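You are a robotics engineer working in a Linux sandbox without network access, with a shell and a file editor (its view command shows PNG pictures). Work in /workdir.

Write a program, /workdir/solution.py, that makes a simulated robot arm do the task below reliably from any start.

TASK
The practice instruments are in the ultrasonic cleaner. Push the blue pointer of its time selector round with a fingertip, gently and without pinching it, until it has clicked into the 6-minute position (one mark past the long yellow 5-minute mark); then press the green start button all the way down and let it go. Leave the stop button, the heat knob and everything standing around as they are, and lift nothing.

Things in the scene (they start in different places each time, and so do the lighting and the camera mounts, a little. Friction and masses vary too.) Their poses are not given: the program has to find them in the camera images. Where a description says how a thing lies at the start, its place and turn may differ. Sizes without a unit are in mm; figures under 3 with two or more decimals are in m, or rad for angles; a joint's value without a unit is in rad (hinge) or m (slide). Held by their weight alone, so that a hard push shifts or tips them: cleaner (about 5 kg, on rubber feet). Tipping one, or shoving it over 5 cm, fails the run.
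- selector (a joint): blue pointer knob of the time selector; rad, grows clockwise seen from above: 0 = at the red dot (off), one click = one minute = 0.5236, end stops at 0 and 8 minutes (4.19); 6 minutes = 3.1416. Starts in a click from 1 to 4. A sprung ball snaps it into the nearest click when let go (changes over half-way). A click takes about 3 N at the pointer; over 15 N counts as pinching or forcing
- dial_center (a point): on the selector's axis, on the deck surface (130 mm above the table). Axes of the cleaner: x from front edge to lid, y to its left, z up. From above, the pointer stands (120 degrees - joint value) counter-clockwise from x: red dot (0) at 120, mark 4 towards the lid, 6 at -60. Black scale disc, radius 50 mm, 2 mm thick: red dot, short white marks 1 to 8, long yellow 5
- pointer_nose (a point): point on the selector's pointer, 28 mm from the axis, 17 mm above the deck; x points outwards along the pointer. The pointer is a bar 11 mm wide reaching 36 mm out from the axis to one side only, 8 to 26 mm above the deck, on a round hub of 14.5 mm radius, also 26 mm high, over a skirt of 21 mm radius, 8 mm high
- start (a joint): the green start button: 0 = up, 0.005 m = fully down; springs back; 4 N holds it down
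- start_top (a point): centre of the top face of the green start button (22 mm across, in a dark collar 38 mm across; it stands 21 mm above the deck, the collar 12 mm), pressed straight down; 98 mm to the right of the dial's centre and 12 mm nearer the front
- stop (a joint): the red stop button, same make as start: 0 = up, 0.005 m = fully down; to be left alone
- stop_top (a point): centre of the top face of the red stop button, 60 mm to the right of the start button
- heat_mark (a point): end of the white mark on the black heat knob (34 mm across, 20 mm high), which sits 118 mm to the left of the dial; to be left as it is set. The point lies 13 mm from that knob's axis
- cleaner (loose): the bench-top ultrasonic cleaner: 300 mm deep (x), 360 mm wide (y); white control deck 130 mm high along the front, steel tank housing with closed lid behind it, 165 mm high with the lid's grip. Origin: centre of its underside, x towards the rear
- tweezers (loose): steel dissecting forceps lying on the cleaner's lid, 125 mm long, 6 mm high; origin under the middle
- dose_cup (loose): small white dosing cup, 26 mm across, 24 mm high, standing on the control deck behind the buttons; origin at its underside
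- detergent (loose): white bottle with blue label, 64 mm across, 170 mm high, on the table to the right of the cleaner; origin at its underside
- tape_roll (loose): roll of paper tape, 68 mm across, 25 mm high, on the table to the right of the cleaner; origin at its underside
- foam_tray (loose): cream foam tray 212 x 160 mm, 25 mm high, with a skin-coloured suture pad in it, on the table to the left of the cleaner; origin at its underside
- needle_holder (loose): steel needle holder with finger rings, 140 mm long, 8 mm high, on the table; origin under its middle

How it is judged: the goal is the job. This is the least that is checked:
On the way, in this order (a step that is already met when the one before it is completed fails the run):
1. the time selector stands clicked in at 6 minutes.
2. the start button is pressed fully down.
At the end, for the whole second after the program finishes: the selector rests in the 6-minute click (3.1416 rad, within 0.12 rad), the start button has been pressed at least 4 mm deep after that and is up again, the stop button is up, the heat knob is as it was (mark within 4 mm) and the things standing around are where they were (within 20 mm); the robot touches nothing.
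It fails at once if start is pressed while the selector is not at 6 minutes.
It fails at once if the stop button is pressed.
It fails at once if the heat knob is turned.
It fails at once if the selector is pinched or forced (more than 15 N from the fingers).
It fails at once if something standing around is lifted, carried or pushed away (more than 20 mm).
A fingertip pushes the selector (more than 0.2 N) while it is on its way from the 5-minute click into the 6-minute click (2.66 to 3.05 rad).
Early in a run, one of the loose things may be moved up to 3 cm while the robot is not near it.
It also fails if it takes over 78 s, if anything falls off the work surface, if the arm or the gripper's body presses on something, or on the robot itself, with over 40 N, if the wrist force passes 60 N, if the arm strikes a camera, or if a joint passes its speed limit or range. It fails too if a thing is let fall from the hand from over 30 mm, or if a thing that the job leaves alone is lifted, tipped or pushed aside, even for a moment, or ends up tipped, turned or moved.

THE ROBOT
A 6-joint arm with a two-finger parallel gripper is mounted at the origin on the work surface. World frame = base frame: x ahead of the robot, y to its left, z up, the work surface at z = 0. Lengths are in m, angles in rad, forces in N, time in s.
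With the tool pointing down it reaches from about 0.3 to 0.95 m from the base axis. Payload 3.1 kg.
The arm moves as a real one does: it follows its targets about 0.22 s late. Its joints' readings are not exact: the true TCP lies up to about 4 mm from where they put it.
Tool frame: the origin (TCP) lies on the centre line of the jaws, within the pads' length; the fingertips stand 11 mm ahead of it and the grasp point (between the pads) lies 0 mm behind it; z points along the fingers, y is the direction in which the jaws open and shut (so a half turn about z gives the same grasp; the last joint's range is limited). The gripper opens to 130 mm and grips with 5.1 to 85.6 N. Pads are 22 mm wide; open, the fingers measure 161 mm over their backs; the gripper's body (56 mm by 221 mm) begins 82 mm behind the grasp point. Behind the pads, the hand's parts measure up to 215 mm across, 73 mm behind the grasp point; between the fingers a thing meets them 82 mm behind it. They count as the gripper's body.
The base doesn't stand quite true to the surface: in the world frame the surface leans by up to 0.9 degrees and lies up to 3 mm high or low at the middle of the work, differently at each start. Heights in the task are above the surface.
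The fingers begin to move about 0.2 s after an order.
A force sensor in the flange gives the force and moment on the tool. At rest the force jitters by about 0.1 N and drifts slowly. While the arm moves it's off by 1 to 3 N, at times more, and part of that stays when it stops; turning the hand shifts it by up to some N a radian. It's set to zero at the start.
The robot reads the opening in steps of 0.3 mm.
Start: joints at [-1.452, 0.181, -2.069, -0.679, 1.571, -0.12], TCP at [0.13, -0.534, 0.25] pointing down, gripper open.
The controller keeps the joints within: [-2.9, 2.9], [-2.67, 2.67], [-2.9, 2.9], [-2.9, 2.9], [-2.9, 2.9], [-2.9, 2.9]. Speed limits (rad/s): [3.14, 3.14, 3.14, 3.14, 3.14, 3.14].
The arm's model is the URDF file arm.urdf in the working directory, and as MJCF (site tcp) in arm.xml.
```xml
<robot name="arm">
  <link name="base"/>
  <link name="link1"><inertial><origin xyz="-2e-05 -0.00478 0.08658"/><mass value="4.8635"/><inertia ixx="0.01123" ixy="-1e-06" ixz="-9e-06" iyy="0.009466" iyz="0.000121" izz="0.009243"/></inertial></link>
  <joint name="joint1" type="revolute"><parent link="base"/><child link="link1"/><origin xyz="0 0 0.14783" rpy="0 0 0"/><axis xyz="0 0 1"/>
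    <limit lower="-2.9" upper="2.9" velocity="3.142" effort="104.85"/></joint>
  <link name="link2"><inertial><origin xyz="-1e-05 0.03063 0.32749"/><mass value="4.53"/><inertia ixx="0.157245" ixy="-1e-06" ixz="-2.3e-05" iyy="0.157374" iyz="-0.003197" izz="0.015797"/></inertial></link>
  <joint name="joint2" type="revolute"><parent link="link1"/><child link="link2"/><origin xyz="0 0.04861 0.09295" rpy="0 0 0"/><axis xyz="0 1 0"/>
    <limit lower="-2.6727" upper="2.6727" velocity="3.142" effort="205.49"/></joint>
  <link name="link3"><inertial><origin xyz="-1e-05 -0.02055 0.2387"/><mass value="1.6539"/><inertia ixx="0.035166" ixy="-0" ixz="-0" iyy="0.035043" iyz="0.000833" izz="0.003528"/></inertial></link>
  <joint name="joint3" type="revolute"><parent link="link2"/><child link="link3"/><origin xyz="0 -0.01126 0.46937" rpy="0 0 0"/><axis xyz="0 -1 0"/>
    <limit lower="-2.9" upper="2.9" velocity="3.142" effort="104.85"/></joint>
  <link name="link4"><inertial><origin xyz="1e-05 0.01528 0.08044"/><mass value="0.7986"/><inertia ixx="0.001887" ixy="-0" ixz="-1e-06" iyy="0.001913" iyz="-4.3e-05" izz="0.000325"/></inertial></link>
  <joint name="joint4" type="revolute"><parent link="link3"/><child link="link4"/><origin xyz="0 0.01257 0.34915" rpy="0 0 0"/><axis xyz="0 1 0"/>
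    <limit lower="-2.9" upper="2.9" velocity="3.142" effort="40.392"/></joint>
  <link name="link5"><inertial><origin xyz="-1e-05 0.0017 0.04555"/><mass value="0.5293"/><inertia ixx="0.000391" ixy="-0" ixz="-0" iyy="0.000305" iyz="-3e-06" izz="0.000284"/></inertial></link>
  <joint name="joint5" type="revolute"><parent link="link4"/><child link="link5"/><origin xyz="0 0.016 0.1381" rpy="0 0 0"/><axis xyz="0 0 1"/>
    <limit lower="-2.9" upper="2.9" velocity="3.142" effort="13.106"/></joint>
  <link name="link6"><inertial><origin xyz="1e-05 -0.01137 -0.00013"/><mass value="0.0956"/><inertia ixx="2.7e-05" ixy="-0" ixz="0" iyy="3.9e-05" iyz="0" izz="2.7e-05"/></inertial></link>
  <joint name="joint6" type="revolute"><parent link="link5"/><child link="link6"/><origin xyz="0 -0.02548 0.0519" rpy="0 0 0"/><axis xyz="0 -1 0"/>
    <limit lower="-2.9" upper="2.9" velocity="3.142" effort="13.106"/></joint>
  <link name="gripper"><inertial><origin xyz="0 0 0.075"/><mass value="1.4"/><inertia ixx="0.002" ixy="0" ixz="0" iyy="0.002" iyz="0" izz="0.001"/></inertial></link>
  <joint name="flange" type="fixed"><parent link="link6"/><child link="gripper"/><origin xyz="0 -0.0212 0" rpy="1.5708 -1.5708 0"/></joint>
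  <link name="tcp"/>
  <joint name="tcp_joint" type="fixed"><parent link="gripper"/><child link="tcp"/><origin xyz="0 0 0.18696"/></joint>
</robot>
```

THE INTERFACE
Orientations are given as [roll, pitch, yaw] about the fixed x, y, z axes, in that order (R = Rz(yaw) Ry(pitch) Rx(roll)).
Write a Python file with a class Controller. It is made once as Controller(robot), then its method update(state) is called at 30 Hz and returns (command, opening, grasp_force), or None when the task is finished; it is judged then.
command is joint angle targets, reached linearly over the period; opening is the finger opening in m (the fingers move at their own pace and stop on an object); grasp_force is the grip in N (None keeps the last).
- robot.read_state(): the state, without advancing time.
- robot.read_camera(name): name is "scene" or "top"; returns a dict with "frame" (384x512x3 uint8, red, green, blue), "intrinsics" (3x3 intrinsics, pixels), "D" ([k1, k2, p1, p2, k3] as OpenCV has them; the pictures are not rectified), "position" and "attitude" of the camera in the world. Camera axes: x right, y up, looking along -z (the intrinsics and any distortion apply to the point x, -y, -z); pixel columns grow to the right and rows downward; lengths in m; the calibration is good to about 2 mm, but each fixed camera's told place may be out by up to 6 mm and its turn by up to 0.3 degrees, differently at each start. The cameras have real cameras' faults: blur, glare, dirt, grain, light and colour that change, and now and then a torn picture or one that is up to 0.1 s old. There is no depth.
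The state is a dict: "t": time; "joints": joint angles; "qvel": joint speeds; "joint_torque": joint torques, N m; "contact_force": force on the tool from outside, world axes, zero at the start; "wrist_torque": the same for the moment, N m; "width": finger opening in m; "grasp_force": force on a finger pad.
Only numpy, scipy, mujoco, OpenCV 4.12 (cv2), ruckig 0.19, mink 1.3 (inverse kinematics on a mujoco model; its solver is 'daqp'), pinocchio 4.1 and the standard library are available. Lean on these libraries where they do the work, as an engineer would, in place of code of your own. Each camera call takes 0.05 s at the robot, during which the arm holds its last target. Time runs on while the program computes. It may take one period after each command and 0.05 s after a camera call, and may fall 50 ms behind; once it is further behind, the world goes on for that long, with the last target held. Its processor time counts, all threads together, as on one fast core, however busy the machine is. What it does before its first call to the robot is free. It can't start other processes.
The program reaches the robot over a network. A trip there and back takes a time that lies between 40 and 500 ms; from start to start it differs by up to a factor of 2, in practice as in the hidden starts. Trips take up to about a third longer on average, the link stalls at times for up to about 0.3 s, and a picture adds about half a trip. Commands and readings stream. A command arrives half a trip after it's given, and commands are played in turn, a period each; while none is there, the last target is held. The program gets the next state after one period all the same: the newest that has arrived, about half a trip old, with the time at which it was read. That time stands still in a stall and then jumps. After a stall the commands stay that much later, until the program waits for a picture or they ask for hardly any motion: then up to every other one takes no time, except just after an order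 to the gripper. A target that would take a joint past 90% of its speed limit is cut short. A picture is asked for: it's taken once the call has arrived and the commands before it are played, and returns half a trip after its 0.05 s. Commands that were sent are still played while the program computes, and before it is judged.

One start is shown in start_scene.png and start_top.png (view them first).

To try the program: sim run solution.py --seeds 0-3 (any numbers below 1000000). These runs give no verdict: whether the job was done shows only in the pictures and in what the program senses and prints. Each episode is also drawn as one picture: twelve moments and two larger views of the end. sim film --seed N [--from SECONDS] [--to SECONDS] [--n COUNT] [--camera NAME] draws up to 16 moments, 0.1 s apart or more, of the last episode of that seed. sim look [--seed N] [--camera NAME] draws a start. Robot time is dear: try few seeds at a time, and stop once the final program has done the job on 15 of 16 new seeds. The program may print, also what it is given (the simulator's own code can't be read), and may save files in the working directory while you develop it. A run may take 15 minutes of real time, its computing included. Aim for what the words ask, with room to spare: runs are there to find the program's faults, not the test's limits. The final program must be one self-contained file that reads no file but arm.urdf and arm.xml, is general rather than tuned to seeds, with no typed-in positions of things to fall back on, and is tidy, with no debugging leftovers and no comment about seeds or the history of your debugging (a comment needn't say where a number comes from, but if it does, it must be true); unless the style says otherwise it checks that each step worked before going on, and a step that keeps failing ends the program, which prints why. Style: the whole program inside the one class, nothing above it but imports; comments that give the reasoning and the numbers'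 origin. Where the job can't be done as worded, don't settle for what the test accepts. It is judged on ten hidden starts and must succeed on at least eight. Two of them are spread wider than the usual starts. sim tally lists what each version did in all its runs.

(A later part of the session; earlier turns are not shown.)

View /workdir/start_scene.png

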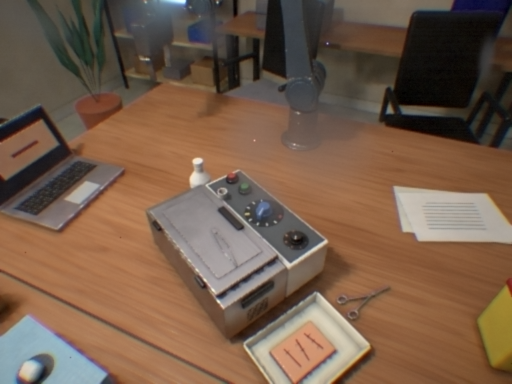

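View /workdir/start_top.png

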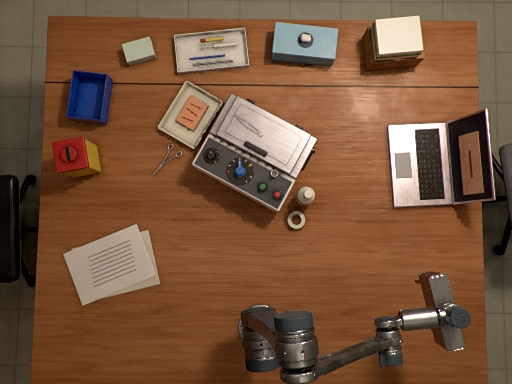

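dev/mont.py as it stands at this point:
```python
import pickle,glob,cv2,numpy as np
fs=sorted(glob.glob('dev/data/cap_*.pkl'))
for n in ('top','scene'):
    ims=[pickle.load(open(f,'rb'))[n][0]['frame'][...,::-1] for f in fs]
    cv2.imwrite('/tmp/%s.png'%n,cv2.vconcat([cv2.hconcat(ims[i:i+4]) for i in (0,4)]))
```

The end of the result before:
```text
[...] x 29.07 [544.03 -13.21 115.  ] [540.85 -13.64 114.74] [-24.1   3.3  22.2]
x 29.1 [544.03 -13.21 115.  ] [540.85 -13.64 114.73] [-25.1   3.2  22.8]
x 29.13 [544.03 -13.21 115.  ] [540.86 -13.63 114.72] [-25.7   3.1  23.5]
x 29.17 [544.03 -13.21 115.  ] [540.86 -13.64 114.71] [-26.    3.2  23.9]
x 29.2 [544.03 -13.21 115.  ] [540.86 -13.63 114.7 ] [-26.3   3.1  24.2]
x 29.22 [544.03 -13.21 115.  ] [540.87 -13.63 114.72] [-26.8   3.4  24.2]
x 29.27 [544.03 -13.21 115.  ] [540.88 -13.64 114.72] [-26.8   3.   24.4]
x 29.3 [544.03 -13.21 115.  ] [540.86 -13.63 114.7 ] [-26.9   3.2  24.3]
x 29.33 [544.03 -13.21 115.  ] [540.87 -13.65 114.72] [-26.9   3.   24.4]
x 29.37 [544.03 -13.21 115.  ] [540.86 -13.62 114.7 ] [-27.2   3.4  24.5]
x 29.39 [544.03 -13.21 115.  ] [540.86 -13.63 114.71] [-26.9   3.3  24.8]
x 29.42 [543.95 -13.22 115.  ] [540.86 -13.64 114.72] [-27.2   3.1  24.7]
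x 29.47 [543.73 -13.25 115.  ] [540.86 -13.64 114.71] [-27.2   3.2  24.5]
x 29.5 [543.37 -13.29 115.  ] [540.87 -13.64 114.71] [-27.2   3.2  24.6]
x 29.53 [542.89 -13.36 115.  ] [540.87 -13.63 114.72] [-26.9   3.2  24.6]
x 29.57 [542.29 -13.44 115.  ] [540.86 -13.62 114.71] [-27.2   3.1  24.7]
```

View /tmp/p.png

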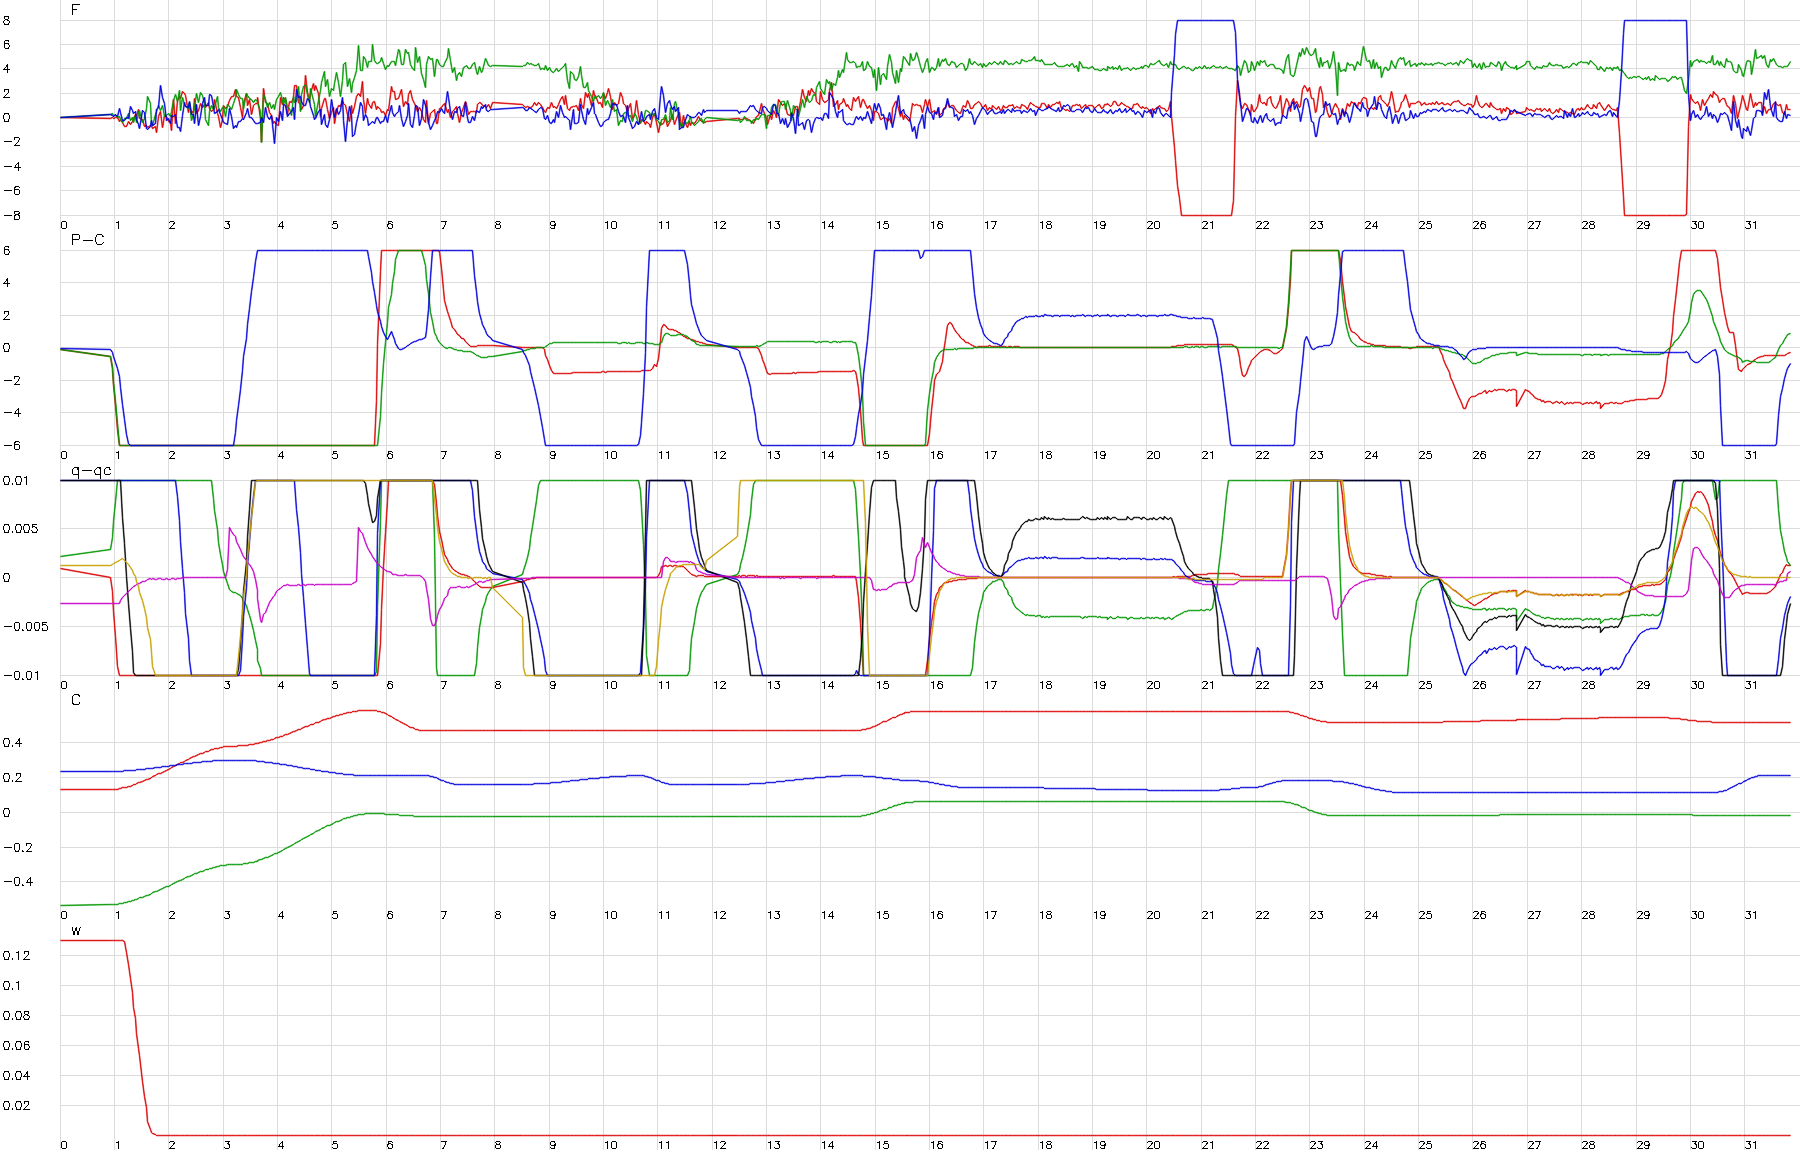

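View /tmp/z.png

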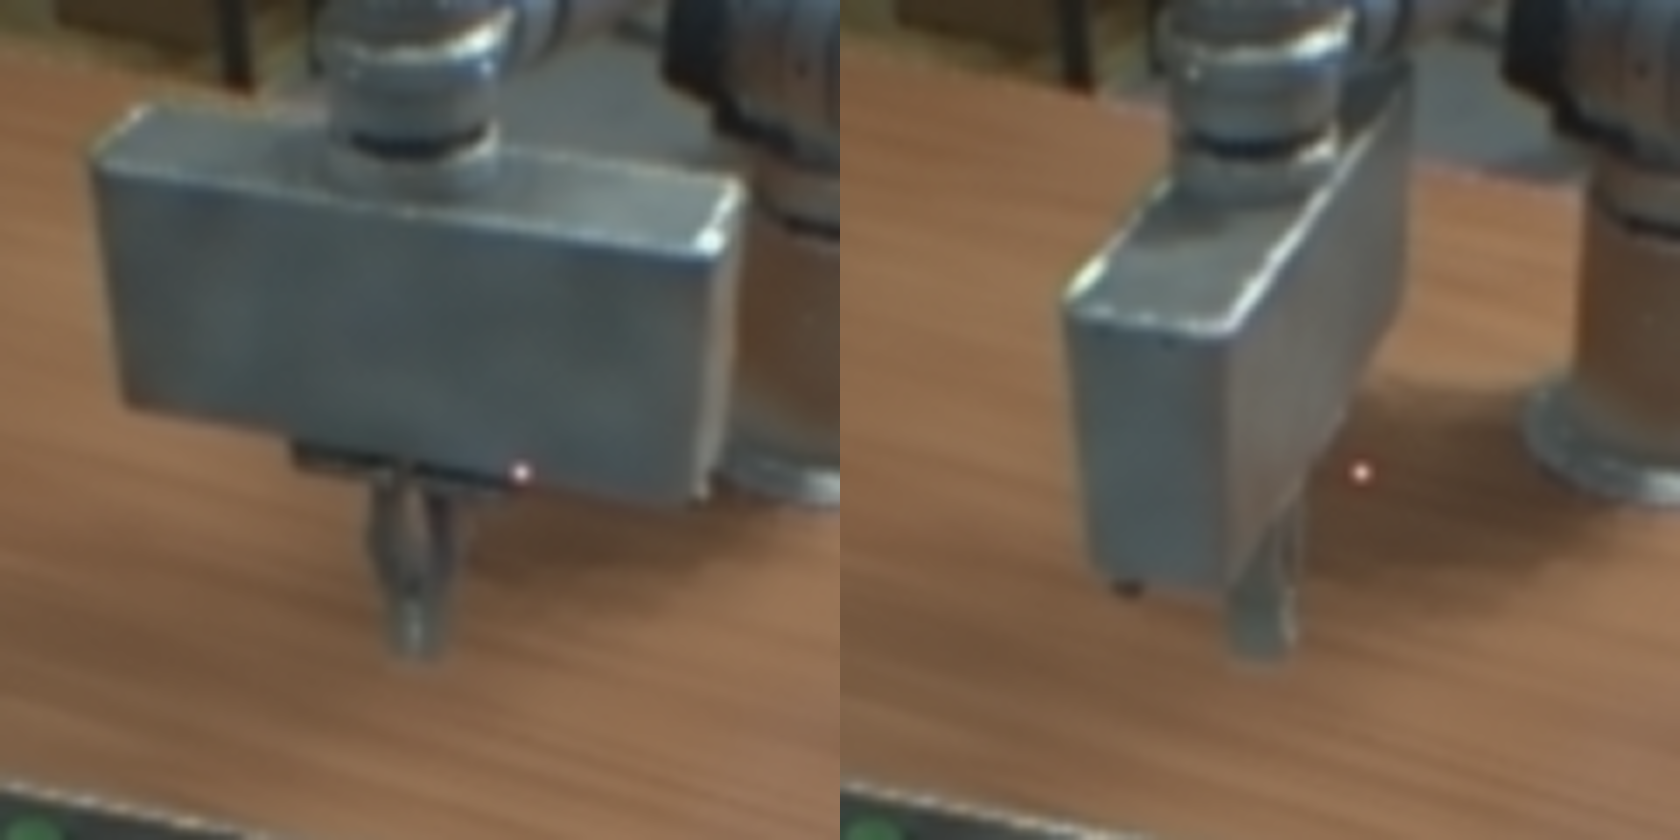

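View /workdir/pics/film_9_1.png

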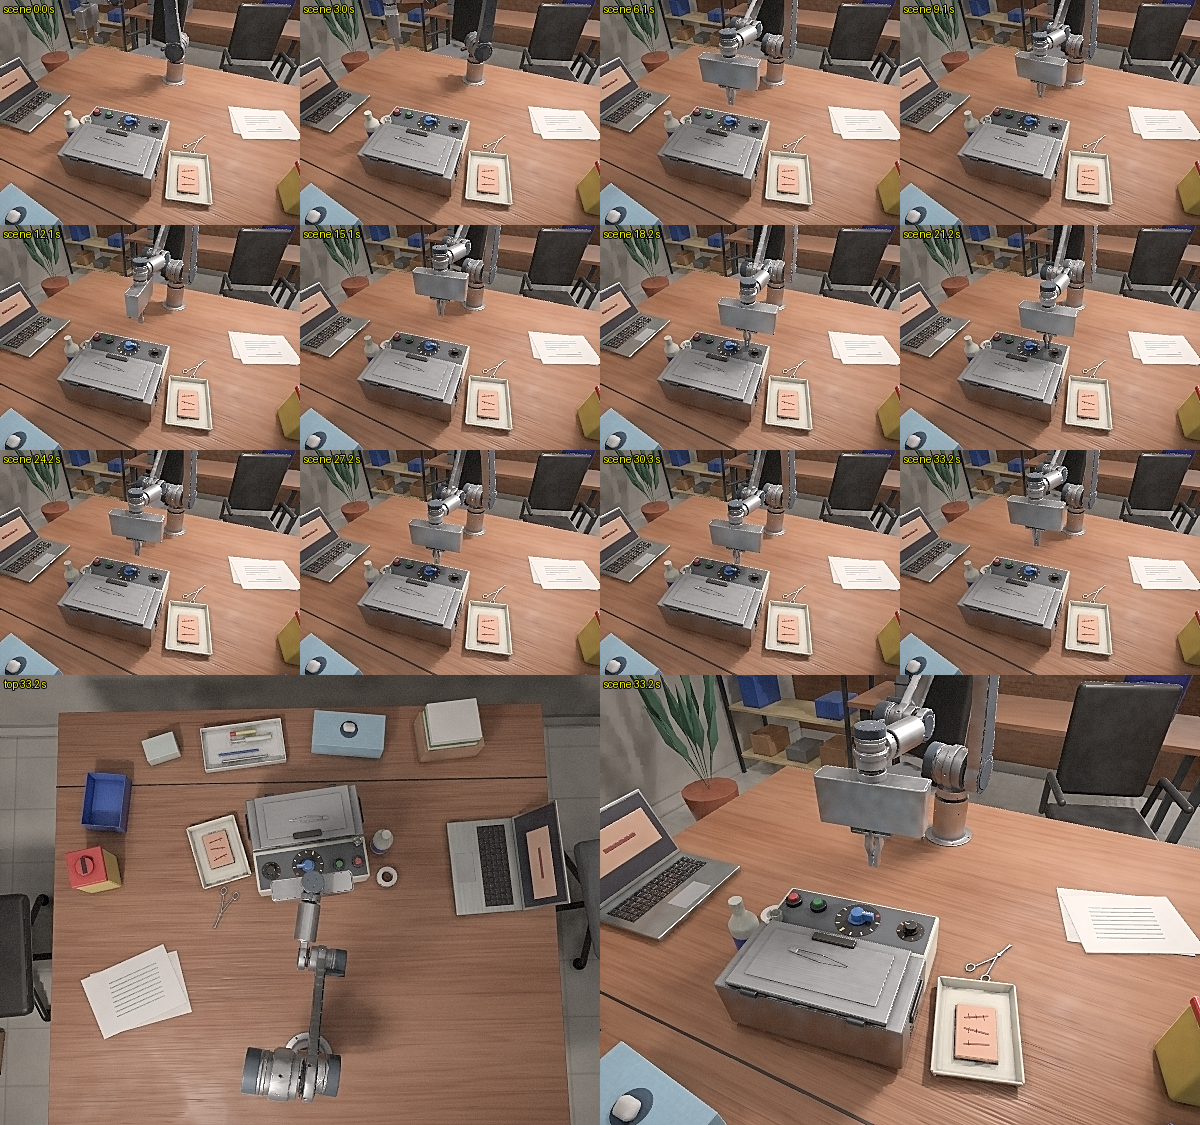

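```bash
cd /workdir; cat > solution.py <<'E'
import cv2
import mink
import mujoco
import numpy as np
import ruckig
from scipy.optimize import least_squares
from scipy.spatial.transform import Rotation
from scipy.special import expit


class Controller:
    """Sets the cleaner's time selector to 6 minutes with a fingertip, then presses start.

    1. Both cameras find the control deck and the click that the pointer stands in.
    2. Their mounts and the arm's readings can be out by over 10 mm together, but a click is
       only about 15 mm wide at the pointer. So the shut fingers touch the deck's front, left
       side and top lightly, which places the dial in the arm's own coordinates.
    3. The back of one shut finger sweeps the pointer round; shut fingers cannot pinch it.
    4. The hand stands aside and the cameras read the pointer. Only if they see 6 minutes
       is the start button pressed, until its end stop is felt.

    The job is a generator that yields once per control period. A hand pose is (x, y, z, yaw)
    of the fingertips, pointing down. The deck frame has the cleaner's axes and its origin on
    the dial's axis at deck level; points in a horizontal plane are complex numbers x + iy.
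    """

    class Failed(Exception):
        """A step did not work; the message says why."""

    PERIOD = 1 / 30
    ATTEMPTS = 3

    # From the task description.
    DECK_HEIGHT = 0.130
    CLICK = np.pi / 6
    GOAL_CLICK = 6
    POINTER_HALF_WIDTH = 0.0055
    START, STOP, HEAT = -0.012 - 0.098j, -0.012 - 0.158j, 0.118j
    BUTTON_TOP, BUTTON_TRAVEL = 0.021, 0.005
    TIP_AHEAD_OF_TCP = 0.011
    FINGER_HALF_WIDTH = 0.011

    # Measured in camera pictures rectified onto the deck.
    FRONT_EDGE, LEFT_EDGE = -0.062, 0.167
    # From the jaws' centre line to the tapered back of a shut finger, where it meets the pointer.
    FINGER_BACK = 0.009

    # The lid's grip, the tallest part of the cleaner, stands 35 mm above the deck.
    HOVER = 0.050
    # Long moves clear the 170 mm bottle.
    TRAVEL_Z = 0.23
    # The tip sweeps 6 mm above the knob's skirt and overlaps the pointer's upper 12 mm. Its
    # 22 mm wide back spans 21 to 43 mm from the axis: 7 mm clear of the hub, 15 mm on the pointer.
    SWEEP_HEIGHT, SWEEP_RADIUS = 0.014, 0.032

    def __init__(self, robot):
        cv2.setNumThreads(1)
        self.model = mujoco.MjModel.from_xml_path("arm.xml")
        self.kinematics = mink.Configuration(self.model)
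        self.tcp_task = mink.FrameTask("tcp", "site", position_cost=1.0, orientation_cost=1.0)
        self.limits = [mink.ConfigurationLimit(self.model, min_distance_from_limits=0.01)]
        self.robot = robot
        self.state = None
        self.joints = None  # the joint target
        self.target = None  # the hand pose that it stands for
        self.deck = None  # pose of the deck frame
        self.views = {}  # camera name -> (x, y, yaw) of the deck as that camera last saw it
        self.steps = self.run()

    def update(self, state):
        self.state = state
        try:
            next(self.steps)
        except StopIteration:
            return None
        return self.joints, 0.0, 15.0  # lightly shut throughout

    # ---------------------------------------------------------------- the job

    def run(self):
        self.joints = np.array(self.state["joints"])
        self.target = self.hand()
        try:
            click = yield from self.survey()
            yield from self.locate_by_touch()
            yield from self.set_selector(click)
            yield from self.press_start()
            self.report("done")
        except self.Failed as reason:
            self.report(f"giving up: {reason}")
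        yield from self.rise(self.TRAVEL_Z)
        yield from self.settle()

    def report(self, text):
        print(f"{self.state['t']:5.1f} s  {text}")

    def on_deck(self, point, height, turn=0.0):
        """The hand pose at a point of the deck frame."""
        x, y, z, yaw = self.deck
        offset = point * np.exp(1j * yaw)
        return np.array([x + offset.real, y + offset.imag, z + height, yaw + turn])

    def survey(self):
        """First estimate of the deck's pose, from the cameras. Returns the pointer's click."""
        click = yield from self.read_selector()
        x, y, yaw = np.mean(list(self.views.values()), axis=0)
        self.deck = np.array([x, y, self.DECK_HEIGHT, yaw])
        return click

    def locate_by_touch(self):
        """Corrects the deck's position by touch, again if the cleaner moved meanwhile."""
        yield from self.cleaner_moved()
        for _ in range(self.ATTEMPTS):
            try:
                yield from self.touch_deck()
            except self.Failed as reason:
                self.report(reason)
                yield from self.cleaner_moved()
                continue
            if not (yield from self.cleaner_moved()):
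                return
        raise self.Failed("could not locate the deck by touch")

    def touch_deck(self):
        # The front is touched as near the dial as can be, so that an error in yaw counts for
        # little, but not within 0.36 m of the base, where the elbow nears its limit.
        front = self.FRONT_EDGE - self.FINGER_HALF_WIDTH
        places = [front + 1j * y for y in (0, 0.05, -0.05, 0.1, -0.1, 0.14, -0.14)]
        place = max(places, key=lambda p: min(np.hypot(*self.on_deck(p, 0)[:2]), 0.38))
        # The sides are met 15 mm below their top edge with the fingers' flat flanks. The 20 mm
        # gap covers the cameras' error.
        yield from self.touch("front", self.on_deck(place, -0.015), (1, 0, 0), 0.020)
        left = -0.02 + 1j * (self.LEFT_EDGE + self.FINGER_HALF_WIDTH)
        yield from self.touch("left side", self.on_deck(left, -0.015, np.pi / 2), (0, -1, 0), 0.020)
        # A bare spot between dial and heat knob. The height can be out by 3 mm for the table,
        # 3 mm for its lean and 4 mm for the arm.
        yield from self.touch("top", self.on_deck(-0.04 + 0.06j, 0, np.pi / 4), (0, 0, -1), 0.012)

    def touch(self, name, expected, direction, gap):
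        """Feels for a face from `gap` before its expected place and shifts the deck to match."""
        inward = np.append(Rotation.from_euler("z", self.deck[3]).apply(direction), 0.0)
        start = expected - gap * inward
        yield from self.hover_over(start)
        yield from self.move(start, speed=0.10)
        try:
            # 3 N is well over the sensor's error at this speed, and too little to shift 5 kg.
            contact, _ = yield from self.feel(inward, 2 * gap, force=3.0, speed=0.006)
        finally:
            yield from self.move(self.target - 0.006 * inward, speed=0.05)
        error = (contact - expected) @ inward
        self.deck += error * inward
        self.report(f"touched the deck's {name}, {1000 * error:+.1f} mm from the estimate")

    def cleaner_moved(self):
        """Looks past the hovering hand; if the cleaner has moved, surveys it anew."""
        yield from self.hover_over(self.on_deck(-0.06, self.HOVER + 0.01))
        yield from self.settle()
        if "scene" not in self.views:
            return False
        view = self.inspect("scene", self.views["scene"])
        if view is None:
            return False
        change = view[0] - self.views["scene"]
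        if np.hypot(*change[:2]) < 0.004 and abs(change[2]) < 0.035:
            return False
        self.report("the cleaner has moved")
        yield from self.stand_aside()
        yield from self.survey()
        return True

    def set_selector(self, click):
        """Sweeps the pointer to the goal until the cameras confirm that it is there."""
        # Stopping 1.5 mm short centres the aim: the ball pulls the pointer in from 9 mm short
        # (finger on its tip), but goes on to the next click from 5.5 mm past (finger near the hub).
        beyond = -0.0015
        for _ in range(self.ATTEMPTS):
            if click == self.GOAL_CLICK:
                return
            yield from self.sweep(click, beyond)
            yield from self.stand_aside()
            before, click = click, (yield from self.read_selector())
            fell_short = (self.GOAL_CLICK - click) * (self.GOAL_CLICK - before) > 0
            beyond = beyond + 0.004 if fell_short else -0.005
        if click != self.GOAL_CLICK:
            raise self.Failed(f"the selector stays at {click} minutes")

    def pointer_angle(self, click):
        return np.radians(120) - click * self.CLICK

    def sweep(self, click, beyond):
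        """Pushes the pointer from `click` to the goal, the finger's back parallel to its side."""
        way = np.sign(self.GOAL_CLICK - click)  # +1 is clockwise
        behind = way * (self.POINTER_HALF_WIDTH + self.FINGER_BACK - beyond)

        def pose(angle):
            point = (self.SWEEP_RADIUS + 1j * behind) * np.exp(1j * angle)
            return self.on_deck(point, self.SWEEP_HEIGHT, angle)

        def arc(begin, end, rate):
            return self.follow(lambda s: pose(begin + s * (end - begin)), rate / abs(end - begin))

        # The finger comes down 0.45 rad behind the pointer: 9 mm clear at its inner edge.
        first = self.pointer_angle(click) + way * 0.45
        last = self.pointer_angle(self.GOAL_CLICK)
        yield from self.hover_over(pose(first))
        yield from self.move(pose(first), speed=0.04)
        yield from self.settle()
        # The force's zero shifts as the hand turns, so it is tracked with a 1 s time constant.
        zero, peak = self.force(), 0.0
        for _ in arc(first, last, 0.5):
            yield
            zero += (self.force() - zero) * self.PERIOD
            peak = max(peak, np.linalg.norm(self.force() - zero))
            if peak > 9.0:  # three times a click's force: something is in the way
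                last = first + np.angle(np.exp(1j * (self.hand()[3] - self.deck[3] - first)))
                self.command(pose(last))
                break
        yield from self.settle()
        yield from arc(last, last + way * 0.25, 0.8)
        self.report(f"swept the pointer, largest change in force {peak:.1f} N")

    def press_start(self):
        """Presses the start button onto its end stop and lets it go."""
        down = np.array([0.0, 0.0, -1.0, 0.0])
        above = self.on_deck(self.START, self.BUTTON_TOP + 0.006)
        yield from self.hover_over(above)
        for _ in range(self.ATTEMPTS):
            yield from self.move(above, speed=0.05)
            # The spring gives 4 N at most, so 7 N means the end stop.
            bottom, force = yield from self.feel(down, 0.017, force=7.0, speed=0.004)
            yield from self.move(above, speed=0.03)
            depth = self.deck[2] + self.BUTTON_TOP - bottom[2]
            self.report(f"pressed start {1000 * depth:.1f} mm deep with {force:.1f} N")
            # The table's lean is worth 2.5 mm between the button and the touched spot.
            if abs(depth - self.BUTTON_TRAVEL) < 0.003:
                return
        raise self.Failed("the start button did not stop where its end stop should be")

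    # ---------------------------------------------------------------- motion

    def force(self):
        return np.array(self.state["contact_force"])

    def hand(self):
        """The hand pose that the joints report."""
        self.kinematics.update(np.array(self.state["joints"]))
        tcp = self.kinematics.get_transform_frame_to_world("tcp", "site").as_matrix()
        tip = tcp[:3, 3] + self.TIP_AHEAD_OF_TCP * tcp[:3, 2]
        return np.append(tip, np.arctan2(tcp[1, 0], tcp[0, 0]))

    def command(self, pose):
        """Sets the joint target for a hand pose close to the last one."""
        self.tcp_task.set_target(mink.SE3.from_rotation_and_translation(
            mink.SO3.from_rpy_radians(np.pi, 0.0, pose[3]),
            pose[:3] + [0.0, 0.0, self.TIP_AHEAD_OF_TCP]))
        self.kinematics.update(self.joints)
        for _ in range(3):
            step = mink.solve_ik(self.kinematics, [self.tcp_task], 1.0, "daqp", limits=self.limits)
            self.kinematics.integrate_inplace(step, 1.0)
        self.joints, self.target = self.kinematics.q, np.array(pose)

    def follow(self, path, rate):
        """Runs path(s) from s = 0 to 1, at up to `rate` per second, reached in about 0.3 s."""
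        request, profile = ruckig.InputParameter(1), ruckig.Trajectory(1)
        request.current_position, request.target_position = [0.0], [1.0]
        request.max_velocity, request.max_acceleration = [rate], [5 * rate]
        request.max_jerk = [50 * rate]
        ruckig.Ruckig(1).calculate(request, profile)
        for t in np.arange(0.0, profile.duration, self.PERIOD) + self.PERIOD:
            self.command(path(profile.at_time(min(t, profile.duration))[0][0]))
            yield

    def move(self, goal, speed=0.30, round_base=False):
        """Moves in a straight line, or on an arc round the base, turning at up to 1.5 rad/s."""
        start = self.target
        seconds = max(np.linalg.norm(goal[:3] - start[:3]) / speed, abs(goal[3] - start[3]) / 1.5)
        begin, end = complex(*start[:2]), complex(*goal[:2])

        def path(s):
            pose = start + s * (goal - start)
            if round_base:
                point = begin * (end / begin) ** s
                pose[:2] = point.real, point.imag
            return pose

        if seconds > 1e-3:
            yield from self.follow(path, 1 / seconds)

    def rise(self, z):
        x, y, now, yaw = self.target
        yield from self.move(np.array([x, y, max(now, z), yaw]), speed=0.20)

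    def hover_over(self, pose):
        """Goes up, then across to above `pose`; from travel height it stays there all the way."""
        far = self.target[2] > self.TRAVEL_Z - 0.001
        z = self.TRAVEL_Z if far else max(self.deck[2] + self.HOVER, pose[2])
        yield from self.rise(z)
        yield from self.move(np.array([pose[0], pose[1], z, pose[3]]), round_base=far)
        z = max(self.deck[2] + self.HOVER, pose[2])
        yield from self.move(np.array([pose[0], pose[1], z, pose[3]]), speed=0.20)

    def stand_aside(self):
        """Swings 0.8 rad to the right of the dial, out of both cameras' view of the deck."""
        bearing = np.arctan2(self.deck[1], self.deck[0]) - 0.8
        aside = np.array([0.45 * np.cos(bearing), 0.45 * np.sin(bearing), self.TRAVEL_Z, bearing])
        yield from self.rise(self.TRAVEL_Z)
        yield from self.move(aside, speed=0.35, round_base=True)
        yield from self.settle()

    def settle(self):
        """Waits for the arm, which lags by 0.22 s and the network's delay, to reach its target."""
        for _ in range(90):
            yield
            if np.linalg.norm((self.hand() - self.target)[:3]) < 0.0005:
                return

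    def mean_force(self, periods):
        readings = []
        for _ in range(periods):
            yield
            readings.append(self.force())
        return np.mean(readings, axis=0)

    def feel(self, direction, reach, force, speed):
        """Creeps along `direction` until `force` resists. Returns the hand pose and the force.

        The arm gives about 9 N per mm that its target lies inside a surface (measured). The
        target never leads the reported position by more than 2.2 mm, which bounds the force
        however late the readings come.
        """
        yield from self.settle()
        zero = yield from self.mean_force(6)
        start, advance = self.target, 0.0
        for _ in range(int(3 * reach / speed / self.PERIOD)):
            reached = (self.hand() - start) @ direction
            if (zero - self.force()) @ direction[:3] > force:
                # Ease off to a lead worth about that force. A real contact lasts, noise doesn't.
                advance = min(advance, reached + force / 7000)
                self.command(start + advance * direction)
                yield from self.mean_force(9)
                held = (zero - (yield from self.mean_force(4))) @ direction[:3]
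                if held > 0.75 * force:
                    return self.hand(), held
            elif reached > reach:
                break
            advance = min(advance + speed * self.PERIOD, reached + 0.0022)
            self.command(start + advance * direction)
            yield
        raise self.Failed(f"felt nothing within {1000 * reach:.0f} mm")

    # ---------------------------------------------------------------- vision

    def read_selector(self):
        """Finds the deck in both cameras and returns the click that the pointer stands in."""
        for _ in range(self.ATTEMPTS):
            views = {name: self.inspect(name, self.views.get(name)) for name in ("top", "scene")}
            yield
            views = {name: view for name, view in views.items() if view is not None}
            if not views:
                continue
            misfit = sum(view[1] for view in views.values())
            best, second = np.argsort(misfit)[:2]
            margin = misfit[second] - misfit[best]
            if margin > 0.1:
                self.views = {name: view[0] for name, view in views.items()}
                self.report(f"pointer seen at {best} minutes by {list(views)}, margin {margin:.2f}")
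                return int(best)
        raise self.Failed("cannot make out the deck and its pointer in the pictures")

    def inspect(self, name, guess):
        """Returns the deck's (x, y, yaw) in one camera and the log misfit of each click, or None."""
        # The median of three pictures lessens the grain and drops a torn or old one.
        shots = [self.robot.read_camera(name) for _ in range(3)]
        camera = dict(shots[-1])
        camera["frame"] = np.median([shot["frame"] for shot in shots], axis=0).astype(np.float32)
        camera["axes"] = Rotation.from_euler("xyz", camera["attitude"]).as_matrix() * [1, -1, -1]
        view = None if guess is None else self.fit_deck(camera, guess)
        return view or self.fit_deck(camera, self.search_deck(camera))

    def project(self, camera, points, z):
        """Pixels of the horizontal points at height z."""
        world = np.stack([points.real, points.imag, np.full(points.shape, z)], axis=-1)
        local = (world.reshape(-1, 3) - camera["position"]) @ camera["axes"]
        pixels, _ = cv2.projectPoints(local, np.zeros(3), np.zeros(3),
                                      camera["intrinsics"], camera["D"])
        return pixels.reshape(*points.shape, 2).astype(np.float32)

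    def search_deck(self, camera):
        """Rough (x, y, yaw): where a blue, a green and a red spot lie as knob and buttons do."""
        cell = 0.004
        grid = np.arange(0.2, 1.0, cell)[:, None] + 1j * np.arange(-0.6, 0.6, cell)
        pixels = self.project(camera, grid, self.DECK_HEIGHT + 0.018)
        plan = cv2.remap(camera["frame"], pixels, None, cv2.INTER_LINEAR)
        # Log colour ratios against their surroundings hardly depend on the light.
        red, green, blue = cv2.split(np.log(plan + 15))

        def spots(colour, size):
            near, wide = (cv2.GaussianBlur(colour, (0, 0), k * size / cell) for k in (1, 3))
            return np.maximum(near - wide, 0)

        def seen_from_dial(image, offset):
            shift = np.array([[1, 0, -offset.imag / cell], [0, 1, -offset.real / cell]])
            return cv2.warpAffine(image, shift, image.shape[::-1])

        knob = spots(blue - red, 0.009)
        start, stop = spots(green - (red + blue) / 2, 0.007), spots(red - green, 0.007)
        yaws = np.radians(np.arange(-80, 81, 2))
        score = np.array([knob * seen_from_dial(start, self.START * turn)
                          * seen_from_dial(stop, self.STOP * turn) for turn in np.exp(1j * yaws)])
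        k, row, column = np.unravel_index(score.argmax(), score.shape)
        return np.array([grid[row, column].real, grid[row, column].imag, yaws[k]])

    def fit_deck(self, camera, pose):
        """Refines (x, y, yaw) by matching a drawing of the deck to the picture."""
        click = 3
        for blur in (1.0, 0.45):  # in pixels: first wide, to pull in, then about the lens's own
            rays, colours = self.deck_pixels(camera, pose)
            if len(colours) < 500:
                return None

            def residual(pose, click):
                # Each surface's colour is solved for, so the lighting need not be known.
                cover = self.draw_deck(rays, pose, click, blur)
                normal = cover.T @ cover + 1e-3 * np.eye(cover.shape[1])
                return colours - cover @ np.linalg.solve(normal, cover.T @ colours)

            pose = least_squares(lambda p: residual(p, click).ravel(), pose, loss="soft_l1",
                                 f_scale=15, x_scale=[1, 1, 10], max_nfev=10, ftol=1e-4).x
            errors = np.array([(residual(pose, k) ** 2).sum(axis=1) for k in range(9)])
            # Only pixels that the pointer can cover tell the clicks apart.
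            on_pointer = abs(rays[0] + 0.02 * rays[1] - complex(*pose[:2])) < 0.042
            misfit = np.log(errors[:, on_pointer].sum(axis=1) + 1)
            click = misfit.argmin()
        explained = 1 - errors[click].mean() / (colours.var(axis=0).sum() + 1)
        return (pose, misfit) if explained > 0.6 else None

    def deck_pixels(self, camera, pose):
        """Rays and colours of the pixels on the deck.

        A ray is where it meets the deck and its run per unit of rise; the pixel's size on the
        deck comes with them.
        """
        centre, turn = complex(*pose[:2]), np.exp(1j * pose[2])
        corners = np.array([0.05 + 0.162j, 0.05 - 0.188j, -0.06 - 0.188j, -0.06 + 0.162j])
        outline = self.project(camera, centre + turn * corners, self.DECK_HEIGHT)
        mask = np.zeros(camera["frame"].shape[:2], np.uint8)
        cv2.fillConvexPoly(mask, np.round(outline).astype(np.int32), 1)
        rows, columns = np.nonzero(mask)
        if len(rows) == 0:
            return None, []
        flat = cv2.undistortPoints(np.column_stack([columns, rows]).astype(float)[:, None],
                                   camera["intrinsics"], camera["D"])[:, 0]
        sight = np.column_stack([flat, np.ones(len(flat))]) @ camera["axes"].T
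        run = (sight[:, 0] + 1j * sight[:, 1]) / sight[:, 2]
        x, y, z = camera["position"]
        foot = x + 1j * y + run * (self.DECK_HEIGHT - z)
        size = np.hypot(abs(x + 1j * y - centre), z - self.DECK_HEIGHT) / camera["intrinsics"][0, 0]
        # Left out: what the lid can hide, and the strip behind the buttons where the cup stands.
        local = (foot - centre) / turn
        keep = (local + 0.022 * run / turn).real < 0.062
        keep &= (local.real < 0.012) | (local.imag > -0.06)
        return (foot[keep], run[keep], size), camera["frame"][rows, columns][keep]

    def draw_deck(self, rays, pose, click, blur):
        """The share of each pixel (rows) that each of the deck's surfaces (columns) covers.

        Shapes are signed distances in mm. Sizes are the task's, except for the panel, the heat
        knob's scale and the painted marks, which were measured in the pictures.
        """
        foot, run, size = rays
        turn = np.exp(-1j * pose[2])
        foot, run = 1000 * (foot - complex(*pose[:2])) * turn, run * turn

        def cylinder(centre, radius, low, high):
            z = np.clip(((centre - foot) * run.conj()).real / (abs(run) ** 2 + 1e-9), low, high)
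            return abs(foot + z * run - centre) - radius

        def bar(angle, inner, outer, width, z):
            point = (foot + z * run) * np.exp(-1j * angle) - (inner + outer) / 2
            return np.maximum(abs(point.real) - (outer - inner) / 2, abs(point.imag) - width / 2)

        def union(*shapes):
            return np.min(shapes, axis=0)

        start, stop, heat = 1000 * self.START, 1000 * self.STOP, 1000 * self.HEAT
        mark, pointer = self.pointer_angle, self.pointer_angle(click)
        shapes = np.array([  # each covers those before it
            bar(np.pi / 2, -183, 157, 108, 0),  # grey panel
            union(cylinder(0, 50, 2, 2), cylinder(heat, 30, 1, 1)),  # black scales
            union(*(bar(mark(k), 39, 48, 4, 2) for k in (1, 2, 3, 4, 6, 7, 8))),  # white marks
            bar(mark(5), 35, 49, 5, 2),  # yellow mark
            cylinder(43 * np.exp(1j * mark(0)), 5, 2, 2),  # red dot
            cylinder(heat, 17, 0, 20),
            union(cylinder(start, 19, 0, 12), cylinder(stop, 19, 0, 12)),  # collars
            cylinder(start, 11, 12, 21), cylinder(start, 11, 21, 21),  # side, top
            cylinder(stop, 11, 12, 21), cylinder(stop, 11, 21, 21),
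            cylinder(0, 21, 2, 8),  # the knob's skirt, its sides, its top, the pointer's stripe
            union(cylinder(0, 14.5, 8, 26), *(bar(pointer, 0, 36, 11, z) for z in (8, 14, 20, 26))),
            union(cylinder(0, 14.5, 26, 26), bar(pointer, 0, 36, 11, 26)),
            bar(pointer, 12, 34, 3, 26)])
        opacity = expit(-shapes / (1000 * size * blur))
        # through[k] is the share left open by shapes k and above; through[0] is the white rim.
        through = np.cumprod(np.vstack([1 - opacity, np.ones(len(foot))])[::-1], axis=0)[::-1]
        # Two ramps take up glare and uneven light.
        return np.vstack([opacity * through[1:], through[0], foot.real / 100, foot.imag / 100]).T
E
cat > dev/wrap.py <<'E'

import pickle, time, sys
Base = Controller
class Controller(Base):
    def __init__(s, robot):
        super().__init__(robot); s.log=[]; s.cams=[]; s.msgs=[]
    def report(s, text):
        s.msgs.append((s.state['t'],str(text))); super().report(text)
    def fit_deck(s, camera, pose):
        v = super().fit_deck(camera, pose)
        s.cams.append((s.state['t'], camera, pose, v))
        print('     fit', round(s.state['t'],1), 'top' if camera['position'][2]>1.5 else 'scene', None if v is None else ((v[0]*[1000,1000,57.3]).round(1), (v[1]-v[1].min()).round(2)))
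        return v
    def update(s, st):
        r = super().update(st)
        s.log.append((st, s.target.copy(), s.hand(), s.joints.copy(), None if s.deck is None else s.deck.copy()))
        if r is None:
            fn='/workdir/dev/data/run_%d.pkl'%time.time_ns(); print(fn, 'deck', (s.deck*[1000,1000,1000,57.3]).round(1))
            pickle.dump((s.log,s.cams,s.msgs),open(fn,'wb'))
        return r
E
cat > dev/offline.py <<'E'
import sys,glob,pickle,time,numpy as np
sys.path.insert(0,'.')
from solution import Controller
class R:
    def __init__(s,d): s.d=d; s.i=0
    def read_camera(s,n): s.i+=1; return s.d[n][s.i%3]
for fn in sorted(glob.glob('dev/data/cap_*.pkl')):
    c=Controller(R(pickle.load(open(fn,'rb'))))
    for n in ('top','scene'):
        t=time.process_time(); v=c.inspect(n,None)
        print(n,None if v is None else ((v[0]*[1000,1000,57.3]).round(1),(v[1]-v[1].min()).round(2)),round(time.process_time()-t,2))
E
OMP_NUM_THREADS=1 OPENBLAS_NUM_THREADS=1 python dev/offline.py
```

```text
top (array([475. , 204.6,  24. ]), array([1.03, 0.  , 1.03, 1.03, 1.05, 1.02, 1.03, 1.02, 1.02])) 0.86
scene (array([479.3, 211.6,  23.8]), array([0.8 , 0.  , 1.1 , 1.3 , 1.1 , 1.16, 1.29, 1.41, 1.38])) 0.71
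top (array([610.4,   0.9,   7.3]), array([0.95, 0.  , 0.95, 0.98, 0.98, 1.03, 0.96, 0.95, 0.95])) 0.5
scene (array([623.7,  -8.1,   7.6]), array([1.05, 0.  , 1.24, 1.23, 1.23, 1.27, 1.26, 1.24, 1.21])) 0.53
top (array([544.4,  96.2,   1.7]), array([1.24, 0.  , 1.25, 1.25, 1.25, 1.22, 1.23, 1.22, 1.23])) 0.47
scene (array([538.4,  99.9,   2.5]), array([0.88, 0.  , 1.17, 1.08, 1.15, 1.27, 1.26, 1.23, 1.19])) 0.61
top (array([528.1, 178.9,  -2.4]), array([0.74, 0.72, 0.  , 0.69, 0.67, 0.61, 0.6 , 0.6 , 0.62])) 0.45
scene (array([509.9, 173.4,  -1.4]), array([1.53, 1.38, 0.  , 1.48, 1.52, 1.51, 1.5 , 1.5 , 1.46])) 0.49
top (array([569.8, -22.9, -14.1]), array([0.57, 0.57, 0.  , 0.55, 0.56, 0.53, 0.52, 0.53, 0.55])) 0.56
scene (array([567.7, -25.8, -13.8]), array([0.87, 0.83, 0.  , 0.87, 0.86, 0.8 , 0.81, 0.77, 0.75])) 0.56
top (array([448. ,  70.5,   3.5]), array([1.  , 0.98, 0.  , 1.01, 1.01, 0.99, 1.  , 0.99, 0.99])) 0.47
scene (array([440.5,  73.7,   3.7]), array([1.38, 1.15, 0.  , 1.01, 1.02, 1.27, 1.4 , 1.35, 1.2 ])) 0.49
top (array([551.3, 106.2, -23.9]), array([1.08, 1.05, 1.05, 1.04, 0.  , 1.06, 1.01, 1.03, 1.03])) 0.56
scene (array([551.8, 103.4, -22.9]), array([1.3 , 1.21, 1.03, 0.99, 0.  , 1.02, 1.2 , 1.12, 1.04])) 0.47
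top (array([514.5,  76.2,   2.2]), array([0.82, 0.  , 0.82, 0.84, 0.82, 0.81, 0.8 , 0.82, 0.82])) 0.47
scene (array([516.9,  79.5,   1.9]), array([0.68, 0.  , 0.62, 0.76, 0.63, 0.54, 0.64, 0.7 , 0.66])) 0.46
```

```bash
cd /workdir; sed -i 's/self.on_deck(-0.04 + 0.06j, 0, np.pi \/ 4)/self.on_deck(-0.04 + 0.06j, 0)/' solution.py; cat solution.py dev/wrap.py > dev/logged.py; time sim run dev/logged.py --seeds 1-2
```

```text
seed 1: ran (56.38 s, 0.66 s of it while the program computed)
  peaks (forces smoothed over 0.04 s; joint_speed as a share of its limit): {'wrist_N': 18.48, 'joint_speed': 0.47}
  printed:
         fit 0.0 top (array([610.4,   0.9,   7.4]), array([0.96, 0.  , 0.96, 0.99, 0.99, 1.04, 0.97, 0.96, 0.96]))
         fit 0.0 scene (array([623.7,  -8.1,   7.6]), array([1.04, 0.  , 1.23, 1.23, 1.22, 1.27, 1.25, 1.23, 1.2 ]))
      1.5 s  pointer seen at 1 minutes by ['top', 'scene'], margin 2.00
         fit 5.1 scene (array([623.7,  -8.2,   7.7]), array([1.04, 0.  , 1.27, 1.25, 1.26, 1.34, 1.3 , 1.26, 1.23]))
     11.8 s  touched the deck's front, -3.9 mm from the estimate
     21.6 s  touched the deck's left side, +8.2 mm from the estimate
     28.7 s  touched the deck's top, +2.8 mm from the estimate
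         fit 30.3 scene (array([623.7,  -8.2,   7.7]), array([1.07, 0.  , 1.29, 1.27, 1.28, 1.35, 1.33, 1.29, 1.25]))
     41.8 s  swept the pointer, largest change in force 3.3 N
         fit 44.7 top (array([610.5,   1. ,   7.3]), array([0.98, 0.98, 0.98, 1.  , 0.99, 0.99, 0.  , 0.94, 0.96]))
         fit 44.7 scene (array([623.8,  -8. ,   7.7]), array([1.05, 1.02, 0.83, 0.93, 1.02, 0.97, 0.  , 0.71, 0.93]))
     45.8 s  pointer seen at 6 minutes by ['top', 'scene'], margin 1.65
     53.7 s  pressed start 5.7 mm deep with 11.1 N
     53.7 s  done
    /workdir/dev/data/run_1799222381769284529.pkl deck [614.2 -12.3 127.2   7.5]
seed 2: ran (56.08 s, 0.76 s of it while the program computed)
  peaks (forces smoothed over 0.04 s; joint_speed as a share of its limit): {'wrist_N': 22.49, 'joint_speed': 0.47}
  printed:
         fit 0.0 top (array([544.4,  96.2,   1.7]), array([1.26, 0.  , 1.27, 1.27, 1.27, 1.24, 1.25, 1.24, 1.24]))
         fit 0.0 scene (array([538.3,  99.9,   2.5]), array([0.87, 0.  , 1.16, 1.07, 1.14, 1.26, 1.25, 1.22, 1.18]))
      1.6 s  pointer seen at 1 minutes by ['top', 'scene'], margin 2.13
         fit 5.5 scene (array([538.3, 100. ,   2.4]), array([0.75, 0.  , 1.05, 0.94, 1.03, 1.17, 1.16, 1.14, 1.08]))
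     11.8 s  touched the deck's front, -7.5 mm from the estimate
     21.2 s  touched the deck's left side, +3.9 mm from the estimate
     28.3 s  touched the deck's top, +1.1 mm from the estimate
         fit 29.9 scene (array([538.3, 100. ,   2.4]), array([0.75, 0.  , 1.05, 0.94, 1.03, 1.17, 1.16, 1.14, 1.08]))
     41.6 s  swept the pointer, largest change in force 3.6 N
         fit 44.3 top (array([544.5,  96.4,   1.7]), array([1.16, 1.16, 1.17, 1.16, 1.17, 1.12, 0.  , 1.12, 1.12]))
         fit 44.3 scene (array([538.3, 100. ,   2.5]), array([1.32, 1.33, 1.21, 1.09, 1.19, 1.11, 0.  , 0.71, 1.13]))
     45.4 s  pointer seen at 6 minutes by ['top', 'scene'], margin 1.84
     53.4 s  pressed start 6.7 mm deep with 12.9 N
     53.4 s  done
    /workdir/dev/data/run_1799222383248477211.pkl deck [534.   93.9 128.9   2.1]
seed 1 drawn, picture: /workdir/pics/film_11_1.png
seed 2 drawn, picture: /workdir/pics/film_11_2.png
2 run

real	3m59.400s
user	0m0.047s
sys	0m0.005s
```

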